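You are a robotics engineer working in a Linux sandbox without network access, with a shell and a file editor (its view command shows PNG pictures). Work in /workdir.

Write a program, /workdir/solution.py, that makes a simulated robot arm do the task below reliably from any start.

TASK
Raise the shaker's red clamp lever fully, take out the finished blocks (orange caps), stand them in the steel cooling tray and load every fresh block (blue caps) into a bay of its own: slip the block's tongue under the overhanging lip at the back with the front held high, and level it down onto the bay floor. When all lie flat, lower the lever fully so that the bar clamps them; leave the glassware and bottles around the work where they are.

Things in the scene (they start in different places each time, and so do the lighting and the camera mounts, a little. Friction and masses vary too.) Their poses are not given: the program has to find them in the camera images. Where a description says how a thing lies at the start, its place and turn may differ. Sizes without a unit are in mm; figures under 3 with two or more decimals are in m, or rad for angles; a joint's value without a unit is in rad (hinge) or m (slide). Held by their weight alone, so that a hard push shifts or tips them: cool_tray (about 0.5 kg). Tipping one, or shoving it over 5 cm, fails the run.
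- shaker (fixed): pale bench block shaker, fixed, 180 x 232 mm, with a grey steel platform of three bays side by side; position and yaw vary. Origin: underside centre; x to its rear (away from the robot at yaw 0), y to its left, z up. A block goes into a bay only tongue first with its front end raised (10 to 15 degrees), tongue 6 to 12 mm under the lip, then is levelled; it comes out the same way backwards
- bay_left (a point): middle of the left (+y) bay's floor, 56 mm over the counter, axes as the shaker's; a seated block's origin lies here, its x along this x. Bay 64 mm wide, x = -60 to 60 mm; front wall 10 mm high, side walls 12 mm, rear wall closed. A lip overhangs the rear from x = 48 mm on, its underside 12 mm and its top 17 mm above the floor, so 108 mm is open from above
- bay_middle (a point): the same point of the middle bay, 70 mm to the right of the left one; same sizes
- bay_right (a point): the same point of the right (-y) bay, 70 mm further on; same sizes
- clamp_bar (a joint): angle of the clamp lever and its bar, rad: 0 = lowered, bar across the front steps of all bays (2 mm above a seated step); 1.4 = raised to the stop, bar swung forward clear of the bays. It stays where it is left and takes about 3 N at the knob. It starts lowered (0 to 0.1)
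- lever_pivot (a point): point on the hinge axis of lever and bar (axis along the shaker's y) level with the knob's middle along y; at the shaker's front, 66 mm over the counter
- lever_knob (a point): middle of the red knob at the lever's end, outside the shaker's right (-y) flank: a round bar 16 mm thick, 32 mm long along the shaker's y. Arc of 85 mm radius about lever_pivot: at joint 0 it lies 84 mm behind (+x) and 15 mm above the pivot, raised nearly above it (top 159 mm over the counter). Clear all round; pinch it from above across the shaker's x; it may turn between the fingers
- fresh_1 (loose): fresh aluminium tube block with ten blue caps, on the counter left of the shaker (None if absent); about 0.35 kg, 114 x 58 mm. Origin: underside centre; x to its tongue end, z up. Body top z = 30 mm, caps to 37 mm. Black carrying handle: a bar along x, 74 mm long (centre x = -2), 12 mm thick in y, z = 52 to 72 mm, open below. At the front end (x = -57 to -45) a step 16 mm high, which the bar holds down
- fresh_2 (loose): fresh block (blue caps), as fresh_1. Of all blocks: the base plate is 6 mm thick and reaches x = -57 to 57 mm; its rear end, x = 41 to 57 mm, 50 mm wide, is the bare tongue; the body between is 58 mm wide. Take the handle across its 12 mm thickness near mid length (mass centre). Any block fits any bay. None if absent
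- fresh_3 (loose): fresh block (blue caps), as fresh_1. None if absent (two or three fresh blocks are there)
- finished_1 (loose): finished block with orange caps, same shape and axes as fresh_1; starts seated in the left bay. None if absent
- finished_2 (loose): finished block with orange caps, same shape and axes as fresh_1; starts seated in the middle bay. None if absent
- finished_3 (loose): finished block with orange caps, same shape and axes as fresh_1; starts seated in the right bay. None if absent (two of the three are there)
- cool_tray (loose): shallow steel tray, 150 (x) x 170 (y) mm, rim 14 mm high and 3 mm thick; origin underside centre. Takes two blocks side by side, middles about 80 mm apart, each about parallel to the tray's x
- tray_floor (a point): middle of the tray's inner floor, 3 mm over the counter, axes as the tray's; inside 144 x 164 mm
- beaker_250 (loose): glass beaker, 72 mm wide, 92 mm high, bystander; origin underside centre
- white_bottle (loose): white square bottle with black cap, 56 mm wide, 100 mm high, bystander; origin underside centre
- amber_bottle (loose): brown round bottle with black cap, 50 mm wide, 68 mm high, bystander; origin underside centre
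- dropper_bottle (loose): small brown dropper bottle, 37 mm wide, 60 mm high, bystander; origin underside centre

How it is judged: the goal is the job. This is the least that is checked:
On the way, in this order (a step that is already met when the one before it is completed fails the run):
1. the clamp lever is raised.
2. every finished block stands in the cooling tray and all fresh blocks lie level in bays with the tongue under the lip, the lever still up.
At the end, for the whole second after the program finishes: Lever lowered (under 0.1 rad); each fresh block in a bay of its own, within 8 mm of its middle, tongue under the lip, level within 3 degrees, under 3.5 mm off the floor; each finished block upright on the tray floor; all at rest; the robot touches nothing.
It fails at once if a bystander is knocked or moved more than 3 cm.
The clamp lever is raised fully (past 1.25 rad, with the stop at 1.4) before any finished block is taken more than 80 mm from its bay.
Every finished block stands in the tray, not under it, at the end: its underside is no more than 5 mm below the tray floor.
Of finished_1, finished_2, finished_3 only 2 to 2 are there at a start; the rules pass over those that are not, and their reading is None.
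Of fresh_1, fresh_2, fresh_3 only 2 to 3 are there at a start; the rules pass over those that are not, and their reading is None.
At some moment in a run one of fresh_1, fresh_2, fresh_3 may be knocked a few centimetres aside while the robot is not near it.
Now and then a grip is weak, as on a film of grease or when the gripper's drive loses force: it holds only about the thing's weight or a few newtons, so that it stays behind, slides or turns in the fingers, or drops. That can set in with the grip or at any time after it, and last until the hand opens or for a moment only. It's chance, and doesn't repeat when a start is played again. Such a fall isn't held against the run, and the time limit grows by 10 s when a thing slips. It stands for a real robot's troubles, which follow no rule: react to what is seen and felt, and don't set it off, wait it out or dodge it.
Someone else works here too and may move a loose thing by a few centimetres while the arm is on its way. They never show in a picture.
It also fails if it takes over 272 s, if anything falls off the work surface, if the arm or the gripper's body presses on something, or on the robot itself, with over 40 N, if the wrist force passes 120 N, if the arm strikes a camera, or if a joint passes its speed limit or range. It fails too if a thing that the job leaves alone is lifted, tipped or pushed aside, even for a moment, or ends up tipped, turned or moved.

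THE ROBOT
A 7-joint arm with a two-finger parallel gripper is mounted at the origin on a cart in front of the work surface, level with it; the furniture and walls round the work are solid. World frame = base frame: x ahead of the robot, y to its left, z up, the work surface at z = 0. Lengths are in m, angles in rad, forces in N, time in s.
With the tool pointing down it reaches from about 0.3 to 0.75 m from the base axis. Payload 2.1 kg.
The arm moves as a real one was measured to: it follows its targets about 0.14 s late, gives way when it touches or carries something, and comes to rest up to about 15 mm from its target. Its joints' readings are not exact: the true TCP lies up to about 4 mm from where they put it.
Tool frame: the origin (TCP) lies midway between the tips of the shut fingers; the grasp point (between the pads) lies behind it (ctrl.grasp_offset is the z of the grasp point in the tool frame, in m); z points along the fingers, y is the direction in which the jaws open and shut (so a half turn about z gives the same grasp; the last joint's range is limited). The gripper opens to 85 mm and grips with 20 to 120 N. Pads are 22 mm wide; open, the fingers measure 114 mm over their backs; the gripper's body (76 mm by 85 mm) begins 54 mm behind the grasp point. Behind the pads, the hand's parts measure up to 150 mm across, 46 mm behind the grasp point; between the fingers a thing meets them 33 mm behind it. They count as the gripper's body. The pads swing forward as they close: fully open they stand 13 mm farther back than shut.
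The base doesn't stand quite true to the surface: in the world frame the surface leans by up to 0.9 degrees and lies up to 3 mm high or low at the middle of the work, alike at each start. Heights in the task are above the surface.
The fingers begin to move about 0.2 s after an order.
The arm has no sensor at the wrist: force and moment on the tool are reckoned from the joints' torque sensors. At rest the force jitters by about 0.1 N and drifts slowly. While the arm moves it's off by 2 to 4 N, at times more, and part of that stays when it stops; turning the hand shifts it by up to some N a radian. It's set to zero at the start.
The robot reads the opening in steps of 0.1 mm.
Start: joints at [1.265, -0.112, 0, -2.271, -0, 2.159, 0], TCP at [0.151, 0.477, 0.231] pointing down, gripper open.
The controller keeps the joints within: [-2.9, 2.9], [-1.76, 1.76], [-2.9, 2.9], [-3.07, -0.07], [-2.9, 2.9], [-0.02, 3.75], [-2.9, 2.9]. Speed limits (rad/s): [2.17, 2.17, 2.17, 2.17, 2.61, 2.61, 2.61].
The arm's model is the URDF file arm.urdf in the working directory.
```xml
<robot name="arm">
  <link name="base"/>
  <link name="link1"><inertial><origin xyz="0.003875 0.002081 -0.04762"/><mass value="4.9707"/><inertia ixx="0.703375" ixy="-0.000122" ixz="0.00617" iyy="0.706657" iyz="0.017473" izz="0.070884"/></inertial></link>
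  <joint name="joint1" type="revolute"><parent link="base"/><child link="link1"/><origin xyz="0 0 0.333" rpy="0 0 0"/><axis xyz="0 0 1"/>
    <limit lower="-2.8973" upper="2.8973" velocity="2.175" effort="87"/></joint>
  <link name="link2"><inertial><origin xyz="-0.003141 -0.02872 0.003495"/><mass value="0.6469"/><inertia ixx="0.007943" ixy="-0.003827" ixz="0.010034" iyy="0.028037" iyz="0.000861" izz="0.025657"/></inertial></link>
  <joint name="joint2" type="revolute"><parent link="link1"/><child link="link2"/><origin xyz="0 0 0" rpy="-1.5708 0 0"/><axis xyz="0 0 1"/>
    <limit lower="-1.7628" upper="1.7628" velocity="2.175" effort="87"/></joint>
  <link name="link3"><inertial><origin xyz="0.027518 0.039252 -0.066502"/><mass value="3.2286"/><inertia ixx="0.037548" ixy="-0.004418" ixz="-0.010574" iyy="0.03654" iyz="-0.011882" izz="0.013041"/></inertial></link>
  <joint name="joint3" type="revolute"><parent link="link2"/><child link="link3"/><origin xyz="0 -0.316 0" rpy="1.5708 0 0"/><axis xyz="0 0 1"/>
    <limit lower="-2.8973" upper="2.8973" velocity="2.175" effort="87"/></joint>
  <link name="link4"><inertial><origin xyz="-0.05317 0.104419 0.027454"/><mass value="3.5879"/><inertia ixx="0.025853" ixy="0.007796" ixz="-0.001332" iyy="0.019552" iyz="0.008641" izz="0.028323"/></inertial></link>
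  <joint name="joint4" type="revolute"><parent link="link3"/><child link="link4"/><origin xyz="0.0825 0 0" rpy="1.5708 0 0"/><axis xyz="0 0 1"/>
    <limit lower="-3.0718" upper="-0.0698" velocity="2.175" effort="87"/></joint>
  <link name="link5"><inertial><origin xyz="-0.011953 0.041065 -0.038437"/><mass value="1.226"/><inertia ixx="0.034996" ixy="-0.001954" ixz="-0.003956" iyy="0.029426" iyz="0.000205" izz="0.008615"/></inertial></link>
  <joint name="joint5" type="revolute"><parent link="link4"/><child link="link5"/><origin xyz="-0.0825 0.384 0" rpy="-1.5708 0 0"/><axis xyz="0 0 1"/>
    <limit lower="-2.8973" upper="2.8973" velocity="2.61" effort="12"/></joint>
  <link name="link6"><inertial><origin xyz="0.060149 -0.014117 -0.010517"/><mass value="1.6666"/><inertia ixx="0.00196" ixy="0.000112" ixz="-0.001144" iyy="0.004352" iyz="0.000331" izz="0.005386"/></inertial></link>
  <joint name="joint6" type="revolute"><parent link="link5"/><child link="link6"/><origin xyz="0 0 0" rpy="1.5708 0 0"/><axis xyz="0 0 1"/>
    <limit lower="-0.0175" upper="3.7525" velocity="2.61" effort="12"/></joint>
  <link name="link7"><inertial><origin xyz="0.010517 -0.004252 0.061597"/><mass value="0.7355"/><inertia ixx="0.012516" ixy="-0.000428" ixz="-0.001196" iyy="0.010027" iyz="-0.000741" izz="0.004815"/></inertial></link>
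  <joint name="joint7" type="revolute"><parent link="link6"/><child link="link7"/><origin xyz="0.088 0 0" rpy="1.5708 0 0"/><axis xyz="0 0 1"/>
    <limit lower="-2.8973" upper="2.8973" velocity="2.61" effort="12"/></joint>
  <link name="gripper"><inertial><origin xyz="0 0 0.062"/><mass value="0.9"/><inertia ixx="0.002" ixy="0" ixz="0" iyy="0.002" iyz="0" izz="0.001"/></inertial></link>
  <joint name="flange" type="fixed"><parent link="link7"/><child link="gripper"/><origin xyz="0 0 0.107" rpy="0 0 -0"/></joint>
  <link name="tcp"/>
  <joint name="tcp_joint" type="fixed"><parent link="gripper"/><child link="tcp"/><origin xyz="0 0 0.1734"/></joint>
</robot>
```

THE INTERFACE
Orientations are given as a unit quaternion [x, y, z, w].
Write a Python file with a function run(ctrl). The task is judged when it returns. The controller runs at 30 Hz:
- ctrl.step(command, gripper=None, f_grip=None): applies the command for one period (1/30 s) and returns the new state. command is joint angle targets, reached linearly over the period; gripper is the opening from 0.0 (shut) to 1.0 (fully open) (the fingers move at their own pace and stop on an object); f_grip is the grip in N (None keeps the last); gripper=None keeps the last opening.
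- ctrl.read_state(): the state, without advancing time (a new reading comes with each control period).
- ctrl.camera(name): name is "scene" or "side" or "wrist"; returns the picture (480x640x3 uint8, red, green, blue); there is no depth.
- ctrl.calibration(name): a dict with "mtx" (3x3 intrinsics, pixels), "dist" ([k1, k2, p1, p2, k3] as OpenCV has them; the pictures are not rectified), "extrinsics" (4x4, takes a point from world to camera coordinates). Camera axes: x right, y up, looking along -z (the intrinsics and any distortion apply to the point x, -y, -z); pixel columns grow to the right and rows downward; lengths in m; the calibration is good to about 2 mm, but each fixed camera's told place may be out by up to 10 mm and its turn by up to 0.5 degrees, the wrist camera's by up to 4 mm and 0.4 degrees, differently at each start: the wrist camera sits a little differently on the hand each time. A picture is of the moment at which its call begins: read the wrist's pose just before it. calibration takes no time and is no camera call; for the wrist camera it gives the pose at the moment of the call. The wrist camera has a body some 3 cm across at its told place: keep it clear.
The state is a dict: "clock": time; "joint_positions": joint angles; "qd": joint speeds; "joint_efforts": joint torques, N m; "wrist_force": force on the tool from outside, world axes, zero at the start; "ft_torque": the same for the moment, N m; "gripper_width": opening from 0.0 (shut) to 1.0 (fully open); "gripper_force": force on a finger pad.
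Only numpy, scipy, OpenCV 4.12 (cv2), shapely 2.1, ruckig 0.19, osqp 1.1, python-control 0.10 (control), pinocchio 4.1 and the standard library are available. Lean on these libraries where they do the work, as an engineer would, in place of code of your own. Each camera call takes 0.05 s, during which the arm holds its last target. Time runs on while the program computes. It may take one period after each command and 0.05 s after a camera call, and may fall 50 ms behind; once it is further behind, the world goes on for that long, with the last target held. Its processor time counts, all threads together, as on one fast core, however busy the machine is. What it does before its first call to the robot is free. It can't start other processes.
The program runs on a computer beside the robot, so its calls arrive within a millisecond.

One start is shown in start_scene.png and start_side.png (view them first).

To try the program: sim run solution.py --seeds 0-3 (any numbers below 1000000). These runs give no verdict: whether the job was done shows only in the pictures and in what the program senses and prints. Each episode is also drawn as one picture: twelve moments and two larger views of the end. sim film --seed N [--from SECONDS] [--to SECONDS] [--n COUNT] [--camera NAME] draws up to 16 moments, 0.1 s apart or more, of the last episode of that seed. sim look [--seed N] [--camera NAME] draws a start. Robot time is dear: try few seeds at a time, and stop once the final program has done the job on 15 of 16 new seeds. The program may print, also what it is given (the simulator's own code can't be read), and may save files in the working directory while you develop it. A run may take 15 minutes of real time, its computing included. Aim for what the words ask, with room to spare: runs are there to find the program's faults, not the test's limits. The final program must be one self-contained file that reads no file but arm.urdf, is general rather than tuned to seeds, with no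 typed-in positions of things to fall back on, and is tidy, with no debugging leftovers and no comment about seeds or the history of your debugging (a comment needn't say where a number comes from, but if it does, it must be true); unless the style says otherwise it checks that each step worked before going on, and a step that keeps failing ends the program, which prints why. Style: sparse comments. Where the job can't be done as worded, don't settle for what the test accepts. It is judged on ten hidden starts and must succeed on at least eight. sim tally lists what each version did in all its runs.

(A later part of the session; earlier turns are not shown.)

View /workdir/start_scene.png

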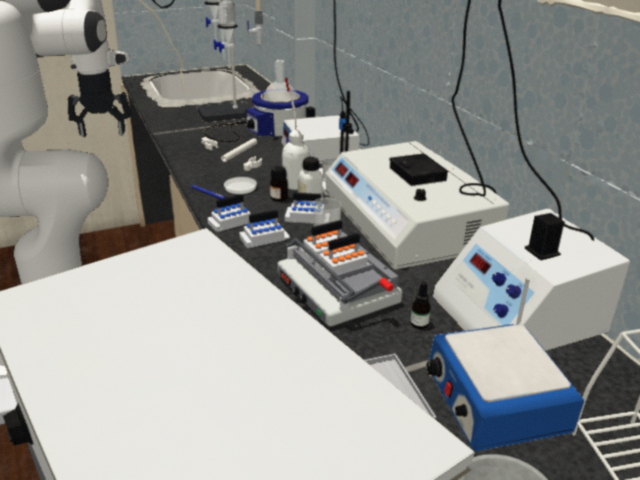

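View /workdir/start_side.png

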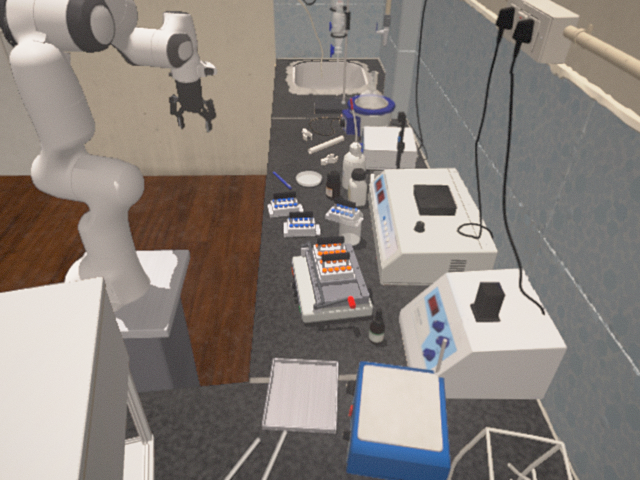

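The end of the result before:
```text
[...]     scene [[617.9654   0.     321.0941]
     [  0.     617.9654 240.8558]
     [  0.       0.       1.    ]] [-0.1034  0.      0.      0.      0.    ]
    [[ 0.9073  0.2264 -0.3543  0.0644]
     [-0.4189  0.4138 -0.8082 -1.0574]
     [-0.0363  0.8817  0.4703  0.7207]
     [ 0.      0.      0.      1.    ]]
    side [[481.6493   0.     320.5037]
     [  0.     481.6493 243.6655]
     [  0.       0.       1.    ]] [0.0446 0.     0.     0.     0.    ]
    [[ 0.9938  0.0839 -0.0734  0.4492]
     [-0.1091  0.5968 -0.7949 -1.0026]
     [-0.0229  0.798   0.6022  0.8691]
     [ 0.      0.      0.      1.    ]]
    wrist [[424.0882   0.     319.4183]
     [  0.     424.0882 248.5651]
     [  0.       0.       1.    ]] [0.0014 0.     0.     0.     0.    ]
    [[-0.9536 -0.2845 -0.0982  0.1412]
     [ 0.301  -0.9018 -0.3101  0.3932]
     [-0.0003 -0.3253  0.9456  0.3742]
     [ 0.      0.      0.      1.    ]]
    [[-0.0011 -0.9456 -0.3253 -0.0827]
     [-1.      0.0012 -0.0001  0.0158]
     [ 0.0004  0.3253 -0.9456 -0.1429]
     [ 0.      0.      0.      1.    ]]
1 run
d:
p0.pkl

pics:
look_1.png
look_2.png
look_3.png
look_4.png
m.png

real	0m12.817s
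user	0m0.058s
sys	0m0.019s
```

```bash
cd /workdir; cat > t.py <<'E'
import pickle,cv2,numpy as np
o=pickle.load(open('d/p0.pkl','rb'))
c,im=o['side']
xs=np.arange(1.0,0.2,-0.001); ys=np.arange(0.7,-0.6,-0.001)
X,Y=np.meshgrid(xs,ys,indexing='ij'); P=np.stack([X,Y,0*X],-1).reshape(-1,3)
E=np.array(c['extrinsics']); p=(P@E[:3,:3].T+E[:3,3])*[1,-1,-1]
uv=cv2.projectPoints(p,np.zeros(3),np.zeros(3),np.array(c['mtx']),np.array(c['dist']))[0].reshape(X.shape+(2,)).astype('f4')
t=cv2.remap(im[...,::-1],uv,None,1)
for x in np.arange(.3,1,.1): cv2.line(t,(0,int((1-x)*1000)),(1300,int((1-x)*1000)),(0,255,0)); cv2.putText(t,'%.1f'%x,(0,int((1-x)*1000)),0,.5,(0,255,255))
for y in np.arange(-.5,.7,.1): cv2.line(t,(int((.7-y)*1000),0),(int((.7-y)*1000),800),(0,255,0)); cv2.putText(t,'%.1f'%y,(int((.7-y)*1000),20),0,.5,(0,255,255))
cv2.imwrite('pics/m.png',t)
E
python3 t.py
```

View /workdir/pics/m.png

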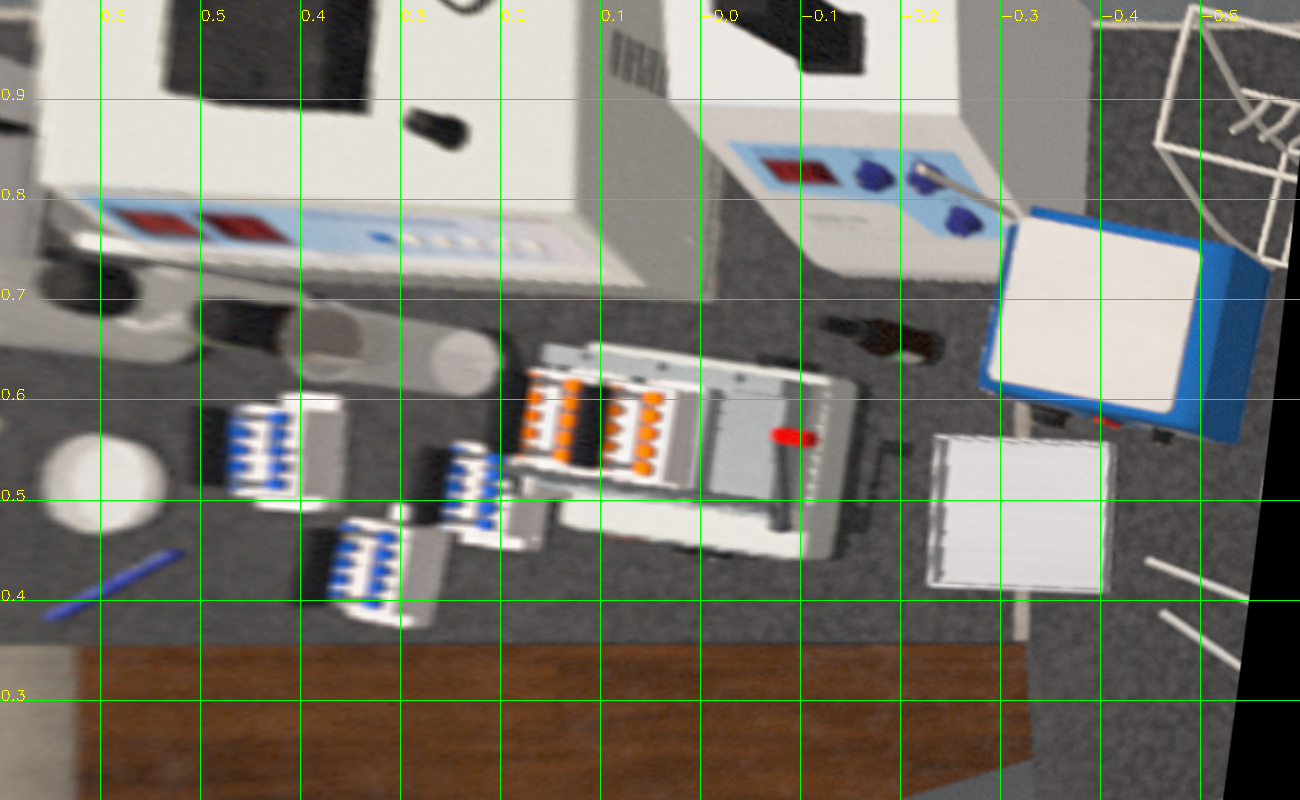

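```bash
cd /workdir; cat > p1.py <<'E'
import numpy as np, pinocchio as pin, pickle
from scipy.spatial.transform import Rotation as Ro
np.set_printoptions(precision=4,suppress=True)
m=pin.buildModelFromUrdf('arm.urdf'); d=m.createData(); F=m.getFrameId('tcp')
def fk(q):
    pin.framesForwardKinematics(m,d,q); return d.oMf[F].homogeneous.copy()
def ik(T,q):
    q=q.copy()
    for _ in range(20):
        C=fk(q); e=np.r_[T[:3,3]-C[:3,3],pin.log3(T[:3,:3]@C[:3,:3].T)]
        if np.abs(e).max()<1e-6: break
        J=pin.computeFrameJacobian(m,d,q,F,pin.LOCAL_WORLD_ALIGNED)
        q+=np.linalg.solve(np.vstack([J,np.eye(7)[2]]),np.r_[e,-q[2]])
    return q
def pose(x,y,z,yaw=0,pitch=0):
    T=np.eye(4); T[:3,:3]=Ro.from_euler('ZY',[yaw,pitch]).as_matrix()@np.diag([1,-1,-1]); T[:3,3]=x,y,z; return T
def run(ctrl):
    s=ctrl.read_state(); q=np.array(s['joint_positions']); log=[]; shots=[]
    fixed={n:(ctrl.calibration(n),ctrl.camera(n)) for n in ['side','scene']}
    g=1.0
    def step(q):
        s=ctrl.step(q,g); log.append((q.copy(),s)); return s
    for P,g in [((.45,.3,.25),1),((.48,.28,.25,.8),1),((.48,.28,.17),1),((.48,0,.28),1),((.5,0,.2),1),((.52,0,.2,1.2),1),((.52,0,.2,-1.2),.5),((.58,0,.2,0,.33),.3),((.52,-.07,.16),.14),((.45,-.3,.25),0),((.47,-.3,.15),1)]:
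        A=fk(q); B=pose(*P); w=pin.log3(A[:3,:3].T@B[:3,:3])
        n=int(30*max(1.,np.linalg.norm(A[:3,3]-B[:3,3])/.2,np.linalg.norm(w)/.9))
        for i in range(1,n+1):
            u=i/n; u=u**3*(10-15*u+6*u*u); T=np.eye(4); T[:3,:3]=A[:3,:3]@pin.exp3(w*u); T[:3,3]=A[:3,3]*(1-u)+B[:3,3]*u
            q=ik(T,q); s=step(q)
        for i in range(20): s=step(q)
        print(P,(fk(s['joint_positions'])-B)[:3,3]*1e3,(s['joint_positions']-q)*1e3,s['wrist_force'])
        off=np.zeros(7)
        for i in range(45):
            off+=0.1*(q-s['joint_positions']); s=step(q+off)
        print('   ',(fk(s['joint_positions'])-B)[:3,3]*1e3,off*1e3,s['gripper_width'])
        shots.append((ctrl.read_state(),fk(s['joint_positions']),ctrl.calibration('wrist'),ctrl.camera('wrist')))
    import os
    pickle.dump((log,shots,fixed),open('d/p1_%d.pkl'%len([f for f in os.listdir('d') if f[:3]=='p1_']),'wb'))
E
time sim run p1.py --seeds 0
python3 -c "
import pickle,cv2,numpy as np
l,s,f=pickle.load(open('d/p1_0.pkl','rb'))
a=[x[3][...,::-1] for x in s]; a+=[a[0]*0]
cv2.imwrite('pics/m.png',np.vstack([np.hstack(a[i:i+3]) for i in (0,3)]))
cv2.imwrite('pics/m2.png',np.vstack([np.hstack(a[i:i+3]) for i in (6,9)]))
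import matplotlib.pyplot as P
t=[x[1]['clock'] for x in l]; c=np.array([x[0] for x in l]); q=np.array([x[1]['joint_positions'] for x in l])
f,ax=P.subplots(8,figsize=(18,14))
for i in range(7): ax[i].plot(t[4:],(c[:-4,i]-q[4:,i])*1e3); ax[i].twinx().plot(t,q[:,i],'r'); ax[i].grid()
ax[7].plot(t,[x[1]['wrist_force'] for x in l]); P.tight_layout(); P.savefig('pics/m3.png')
"
```

View /workdir/pics/m.png

View /workdir/pics/m2.png

View /workdir/pics/m3.png

```text
seed 0: ran (40.58 s)
  peaks (forces smoothed over 0.04 s; joint_speed as a share of its limit): {'wrist_N': 1.96, 'joint_speed': 0.65}
  printed:
    (0.45, 0.3, 0.25) [-1.4629 -2.1826 -3.7047] [ 16.6734  -8.7727 -18.6093 -22.2086   0.0104  20.5666 -17.7917] [ 3.487  -2.5298 -2.2428]
        [ 0.5211  0.2702 -0.4471] [-21.447    9.7743  22.2294  23.2059  -0.0394 -20.7412  16.8951] 1.0003747072599531
    (0.48, 0.28, 0.25, 0.8) [-4.8609 -1.3606 -2.7543] [ 12.4981 -11.4343 -10.1558 -21.4549   0.0001   9.6084  16.0742] [ 0.1425 -1.1134 -0.4487]
        [ 0.4797  0.286  -0.2964] [-24.4354   9.4747  21.7783  22.9708  -0.0379 -20.6054 -15.0343] 1.0003747072599531
    (0.48, 0.28, 0.17) [ 0.5466  0.0361 -2.3441] [ -0.573   11.0219   0.1276  10.6462   0.0083  -9.4994 -16.9769] [ 2.178  -3.9773  0.662 ]
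        [-0.249  -0.4185  0.4392] [  2.581  -37.4766  -0.6213 -35.3602  -0.0431  12.7863  17.3857] 1.0003747072599531
    (0.48, 0, 0.28) [ 5.9263  2.2665 -5.6859] [ 19.3482  23.9236 -15.3359  10.3704   0.0062  11.7891  14.8407] [ 3.2239 -3.1195 -1.1176]
        [-1.3547  0.0362 -0.1341] [-25.0224 -35.6172  18.7815 -26.4329  -0.0316   3.5945 -18.2042] 1.0003747072599531
    (0.5, 0, 0.2) [-0.862   0.0489 -2.5901] [-0.9902  8.1901  1.104   4.7881  0.0165 -6.9123 -0.3438] [ 2.5468 -4.6051 -0.0187]
        [2.1069 0.055  0.7818] [  4.3878 -32.3681  -4.9605 -21.5438  -0.0475   3.2384   1.5606] 1.0003747072599531
    (0.52, 0, 0.2, 1.2) [-4.5666  0.0621 -1.8988] [ -0.981  -12.4953   1.1056 -21.3753   0.0123  12.1781  14.7465] [-0.6479  0.0739 -1.3325]
        [ 0.5843  0.061  -0.3639] [  4.4025   9.5119  -4.9627  21.1805  -0.0426 -19.5559 -14.5608] 1.0003747072599531
    (0.52, 0, 0.2, -1.2) [ 0.5806  0.0613 -0.3684] [ -0.9829   2.6217   1.1017   2.3402   0.0077  -0.4421 -16.6457] [-0.0198 -8.647  -0.9623]
        [ 0.5828 -0.1141 -0.3705] [  4.405  -11.8018  -4.7473 -10.5555  -0.0426   2.      15.9188] 0.5001873536299766
    (0.58, 0, 0.2, 0, 0.33) [-1.7481  2.171  -3.6936] [ -1.2291 -10.2342  -2.735  -25.3742  16.9012  22.8812  10.667 ] [ 3.0688 -2.9722 -2.3645]
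        [ 0.5974  0.0088 -0.4358] [  1.5128  11.9077   2.7422  27.5255 -16.8833 -23.5291 -10.563 ] 0.29983606557377046
    (0.52, -0.07, 0.16) [ 4.6545  0.3633 -5.1273] [ 13.7881  29.2038 -11.5515  26.671   -0.3196 -11.5205  15.6284] [ 4.1069 -3.9636 -0.0838]
        [-1.3288  0.1387  0.8181] [-25.935  -27.2877  20.288  -24.832    1.4041  11.488  -17.7728] 0.1395550351288056
    (0.45, -0.3, 0.25) [ 0.2036  2.5537 -3.8966] [ 16.5303  -4.1115 -12.3046 -16.7687  -0.31    18.3854  14.3517] [ 2.7583 -4.376   0.2168]
        [-0.4197  0.293  -0.0792] [-26.2053  16.7384  19.3052  28.3299   1.4112 -19.489  -18.4408] 0.0
    (0.47, -0.3, 0.15) [-2.5963 -0.6719 -3.8476] [ -4.4689   7.3737   0.9765   1.4541  -0.3091  -4.1388 -18.4191] [ 3.0649 -4.5651  0.7017]
        [ 1.406  -0.5567  0.423 ] [  6.7633 -20.5893  -4.4206  -6.5885   1.4095  -8.2012  17.0791] 1.0003747072599531
seed 0 drawn, picture: /workdir/pics/film_2_0.png
1 run

real	1m59.753s
user	0m0.085s
sys	0m0.030s
```

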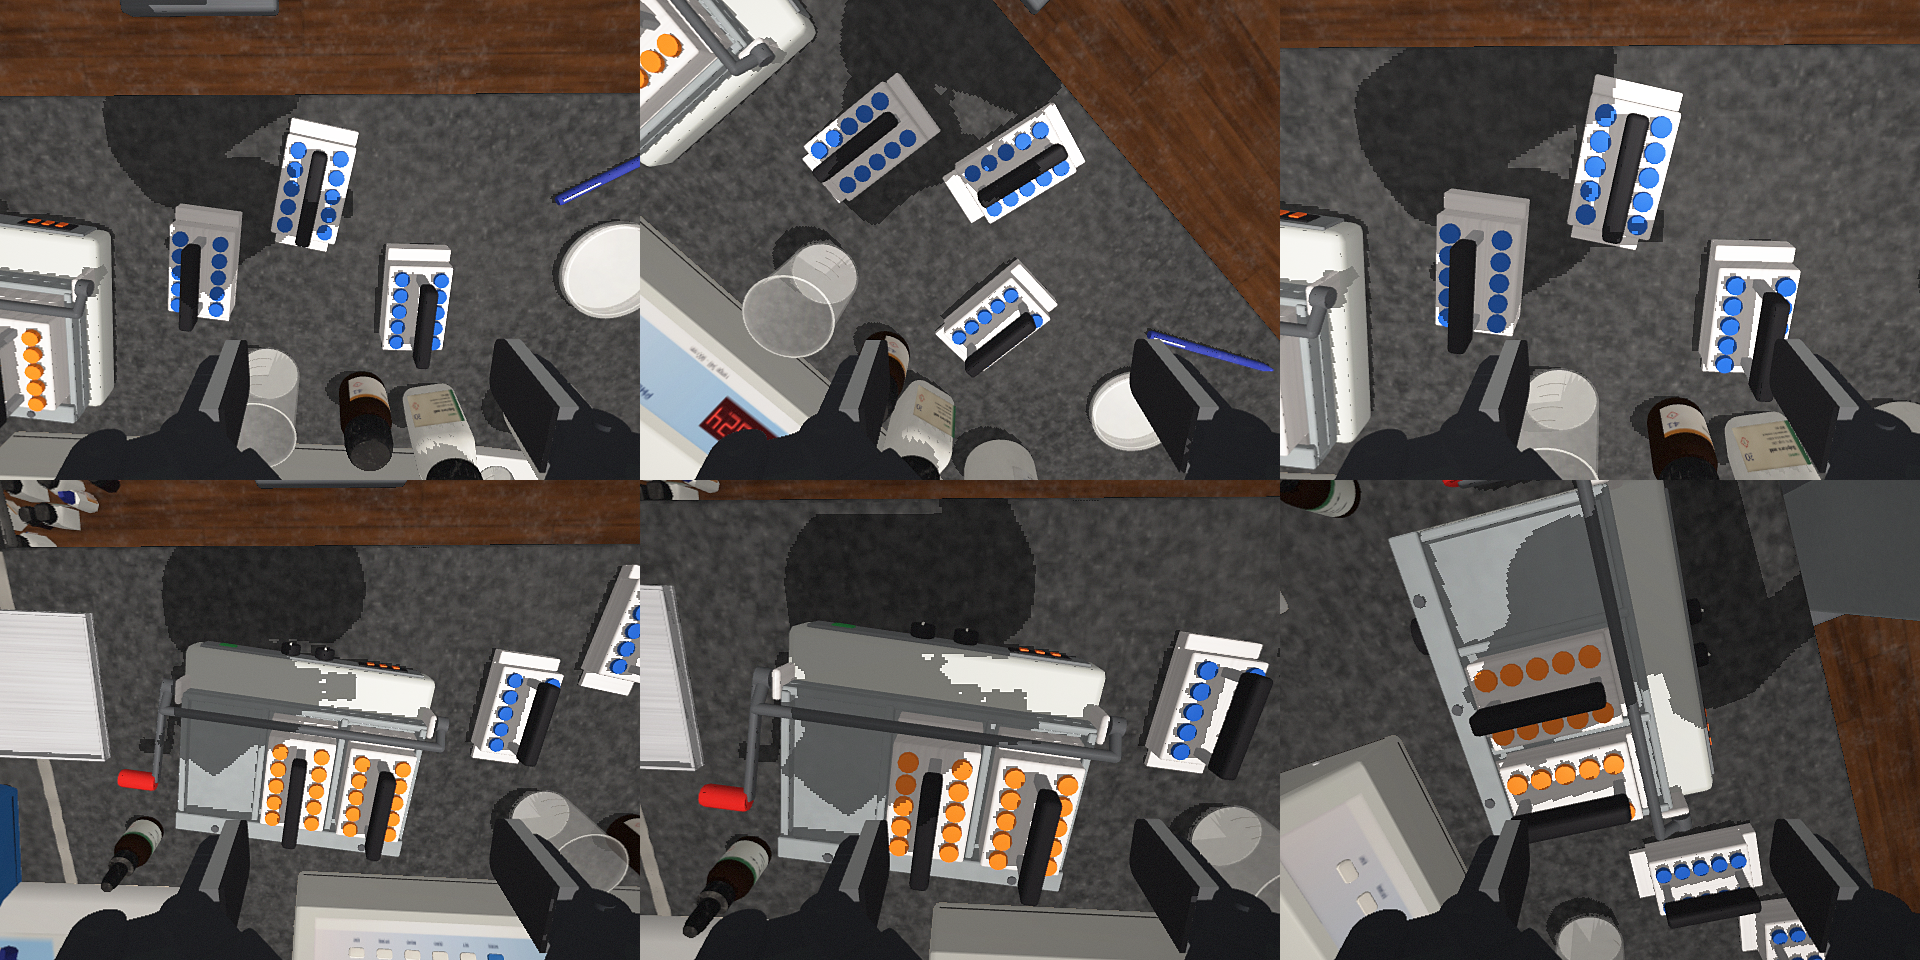

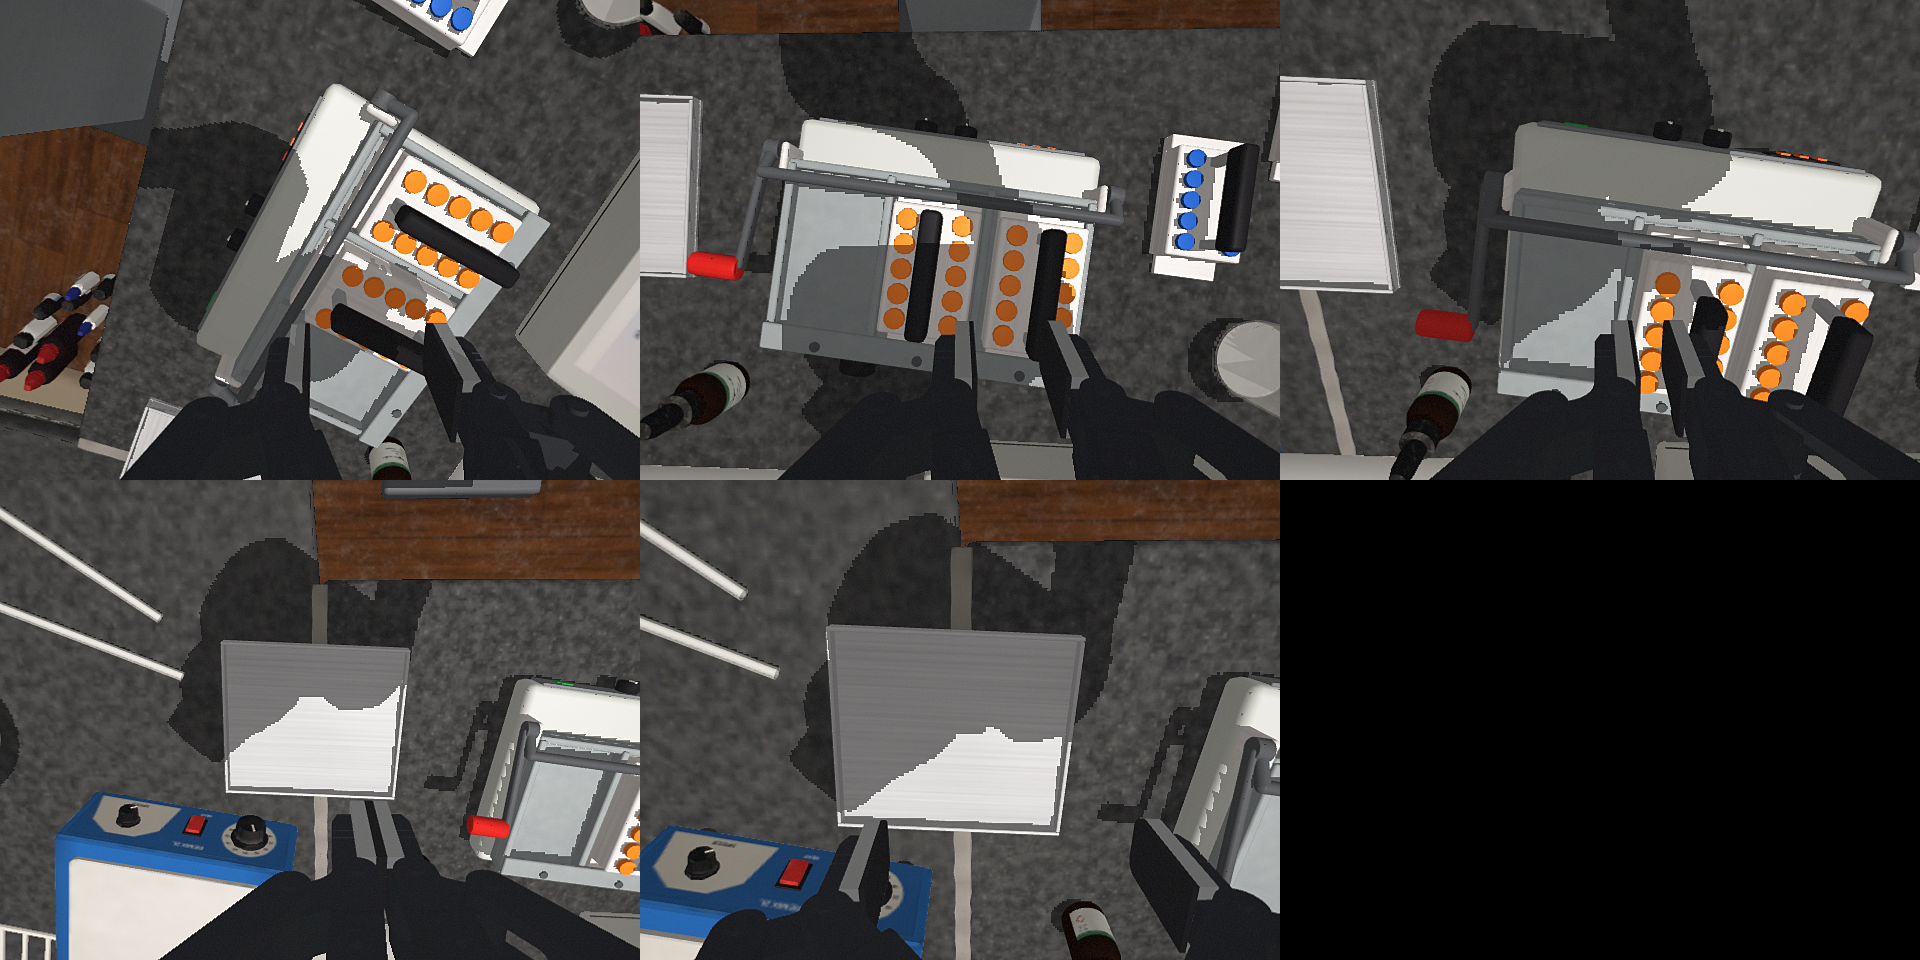

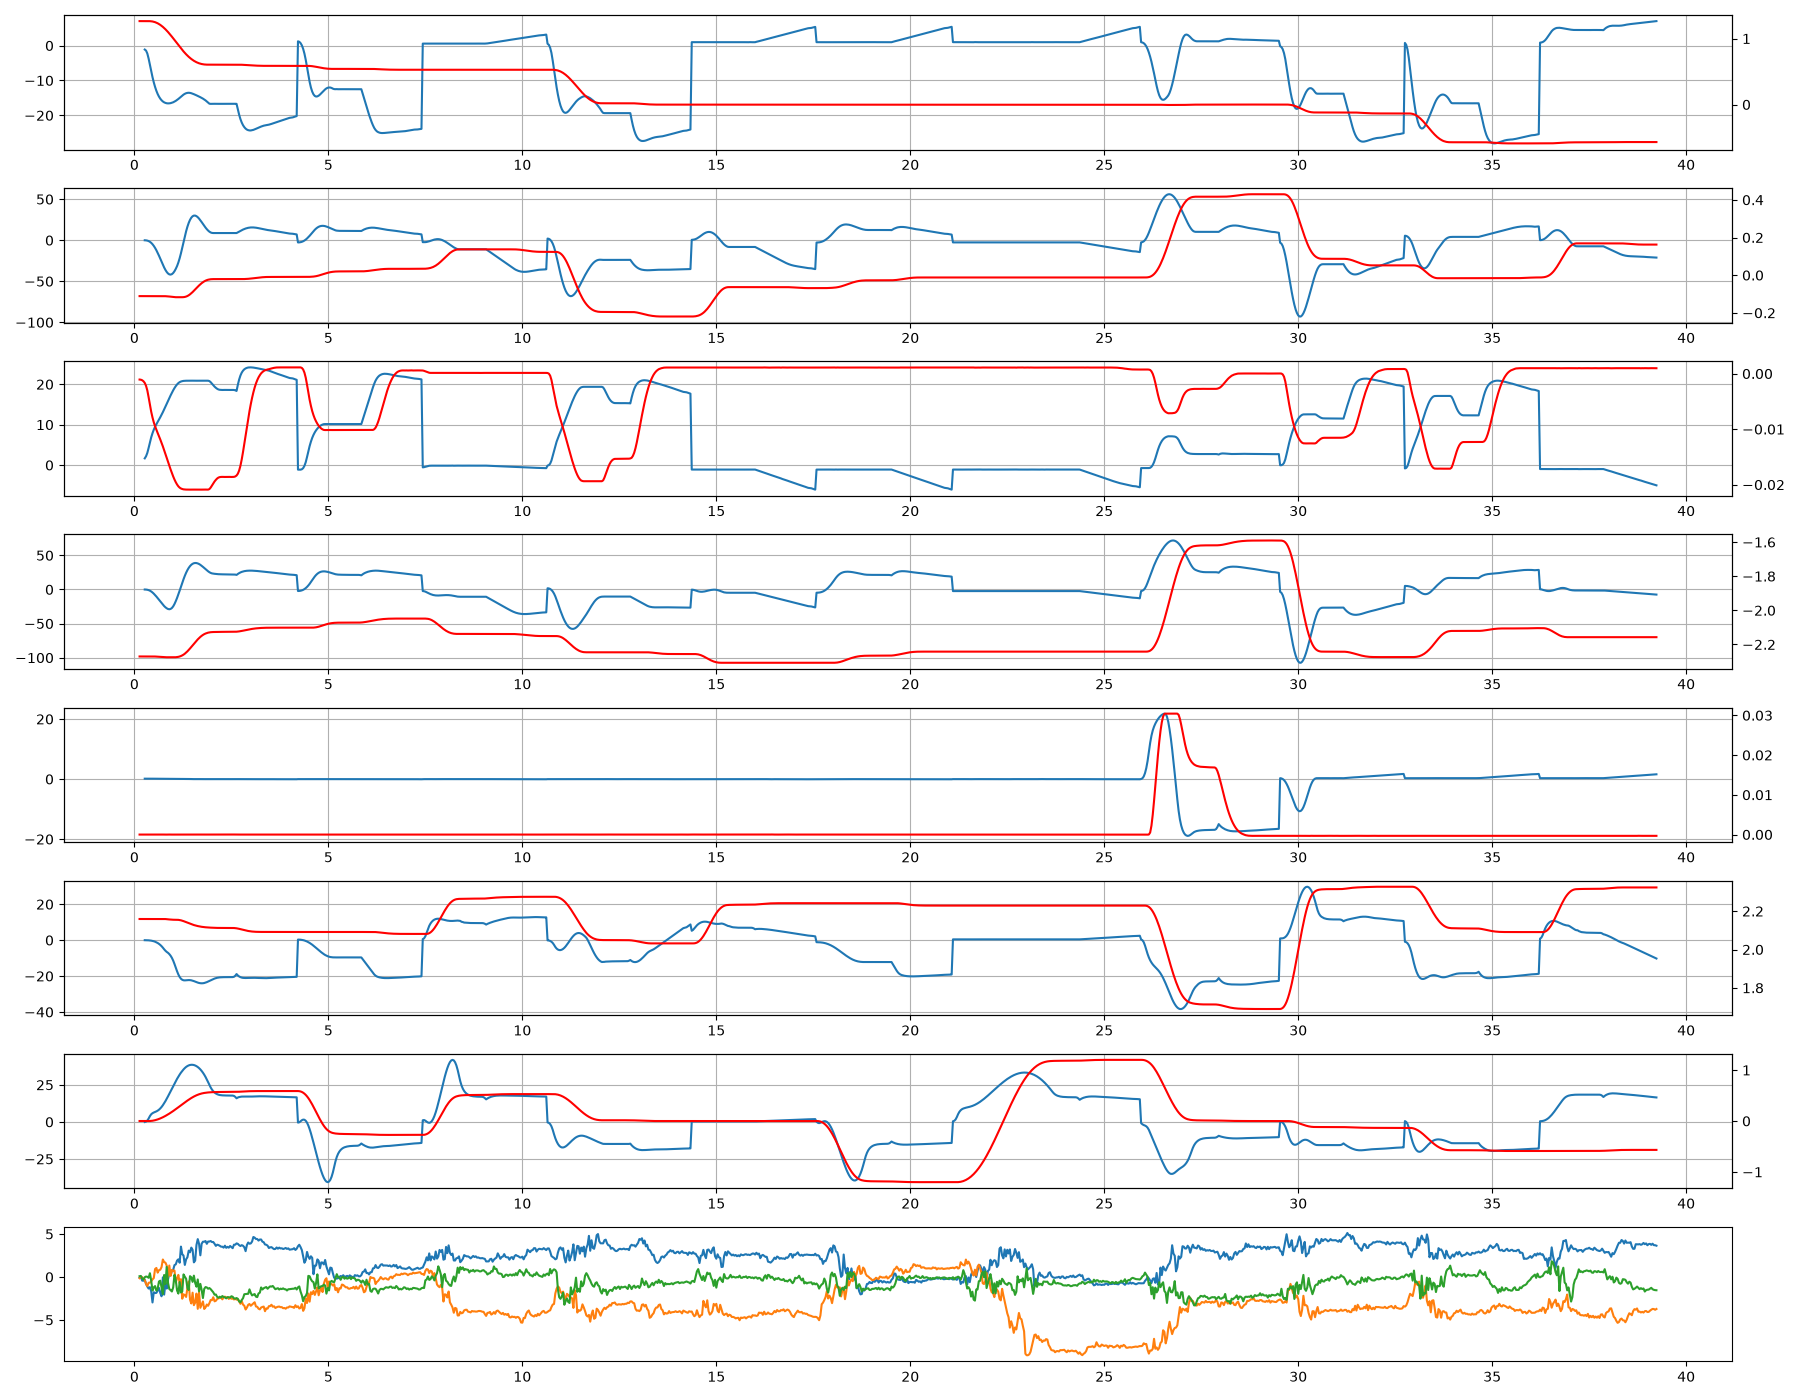

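```bash
cd /workdir; cat > idn.py <<'E'
import pickle,numpy as np,pinocchio as pin
from p1 import m,d,F
import matplotlib.pyplot as P
from scipy.interpolate import interp1d
np.set_printoptions(precision=3,suppress=True,linewidth=150)
l,s,f=pickle.load(open('d/p1_0.pkl','rb'))
t=np.array([x[1]['clock'] for x in l]); c=np.array([x[0] for x in l]); q=np.array([x[1]['joint_positions'] for x in l]); v0=np.array([x[1]['qd'] for x in l])
print(np.unique(np.round(np.diff(t),3),return_counts=True), np.diff(q[500:515,0])*1e6)
v=np.gradient(q,t,axis=0); a=np.gradient(v,t,axis=0)
for dl in [0,.01,.02,.03,.04,.05,.06,.08]:
    cc=interp1d(t+dl,c,axis=0,bounds_error=False,fill_value=(c[0],c[-1]))(t)
    A=[];b=[];I=[]
    for k in range(3,len(t)-3):
        if np.diff(t[k-3:k+3]).max()>.04: continue
        J=pin.computeFrameJacobian(m,d,q[k],m.getFrameId('gripper'),pin.LOCAL_WORLD_ALIGNED); e=cc[k]-q[k]
        tau=pin.rnea(m,d,q[k],v[k],a[k]).copy()-pin.computeGeneralizedGravity(m,d,q[k])
        L=J[:3].T@J[:3];R=J[3:].T@J[3:]
        for i in range(7):
            if min(abs(v[k-1:k+2,i]))<.005: continue
            o=np.eye(7)[i]
            A.append(np.r_[o*e[i],(L@e)[i],(R@e)[i],-o*v[k,i],-(L@v[k])[i],-(R@v[k])[i],-o*np.sign(v[k,i]),-o,-o*a[k,i]]); b.append(tau[i]); I.append((i,v[k,i]))
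    A=np.array(A);b=np.array(b); Kq=np.array([40,30,50,25,35,25,10])
    x=np.linalg.lstsq(A[:,7:],b-A[:,:7]@Kq,rcond=None)[0]; r=A@np.r_[Kq,x]-b
    print(dl,r.std(),'Kx',x[:2],'D',x[2:11],'\n  fc',x[11:18],'b',x[18:25],'arm',x[25:])
E
python3 idn.py
python3 -c "
import pickle,cv2,numpy as np
l,s,f=pickle.load(open('d/p1_0.pkl','rb'))
a=[x[3][...,::-1] for x in s]
cv2.imwrite('pics/m.png',cv2.resize(a[7][90:420,20:520],None,fx=3.5,fy=3.5,interpolation=cv2.INTER_CUBIC))
cv2.imwrite('pics/m2.png',cv2.resize(a[5][0:400,80:480],None,fx=3.5,fy=3.5,interpolation=cv2.INTER_CUBIC))"
```

View /workdir/pics/m.png

View /workdir/pics/m2.png

```text
(array([0.033, 0.083]), array([1148,   10])) [ -7.47    8.366 -10.079  10.188  -7.938   7.454  -1.532  -4.099   8.845   3.992 -10.539   2.994  -1.418  -8.48 ]
0 0.10569540277556425 Kx [335.863  19.429] D [ 6.117  6.544 10.039  5.819  3.229  2.631  1.185 35.438  2.931] 
  fc [0.839 1.352 0.443 0.852 0.928 0.414 0.46 ] b [-0.43  -1.165  0.248  0.434 -0.014  0.013  0.03 ] arm [0.303 0.347 0.159 0.267 0.113 0.096 0.115]
0.01 0.10017254489299386 Kx [358.498  21.344] D [ 5.694  6.444  8.815  5.619  3.119  2.359  1.106 35.24   2.969] 
  fc [0.855 1.387 0.448 0.865 0.954 0.424 0.487] b [-0.413 -1.22   0.261  0.457 -0.021  0.021  0.035] arm [0.232 0.297 0.135 0.214 0.081 0.064 0.086]
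0.02 0.10221888154330788 Kx [381.123  22.911] D [ 5.27   6.356  7.478  5.413  3.054  2.095  1.037 34.668  2.917] 
  fc [0.873 1.417 0.449 0.881 0.975 0.431 0.508] b [-0.393 -1.273  0.28   0.48  -0.028  0.027  0.04 ] arm [0.146 0.238 0.11  0.159 0.052 0.032 0.051]
0.03 0.11396896213870501 Kx [401.931  23.875] D [ 4.846  6.275  6.01   5.198  3.03   1.845  0.98  33.547  2.755] 
  fc [0.892 1.439 0.442 0.898 0.985 0.433 0.521] b [-0.368 -1.32   0.309  0.499 -0.034  0.031  0.045] arm [0.038 0.164 0.084 0.099 0.026 0.003 0.013]
0.04 0.1307203702339086 Kx [416.628  24.022] D [ 4.42   6.157  4.586  4.964  2.943  1.606  0.924 31.441  2.484] 
  fc [0.909 1.445 0.43  0.913 0.98  0.43  0.523] b [-0.345 -1.349  0.34   0.511 -0.04   0.032  0.05 ] arm [-0.069  0.079  0.058  0.04   0.001 -0.018 -0.019]
0.05 0.15041869082179837 Kx [425.77   23.566] D [ 3.996  6.013  3.13   4.716  2.818  1.377  0.87  28.585  2.152] 
  fc [0.922 1.439 0.414 0.924 0.965 0.423 0.517] b [-0.323 -1.363  0.375  0.516 -0.047  0.03   0.055] arm [-0.181 -0.017  0.032 -0.02  -0.024 -0.033 -0.047]
0.06 0.1734403848388637 Kx [428.57   22.539] D [ 3.584  5.846  1.538  4.46   2.689  1.165  0.82  25.107  1.779] 
  fc [0.929 1.418 0.393 0.93  0.939 0.413 0.502] b [-0.301 -1.36   0.418  0.514 -0.053  0.025  0.059] arm [-0.31  -0.127 -0.001 -0.084 -0.047 -0.045 -0.074]
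0.08 0.21380422989183898 Kx [414.163  19.793] D [ 2.789  5.382 -1.493  3.914  2.237  0.757  0.698 16.735  1.071] 
  fc [0.921 1.344 0.357 0.918 0.875 0.392 0.464] b [-0.267 -1.306  0.501  0.488 -0.064  0.012  0.064] arm [-0.54  -0.355 -0.062 -0.198 -0.093 -0.055 -0.105]
```

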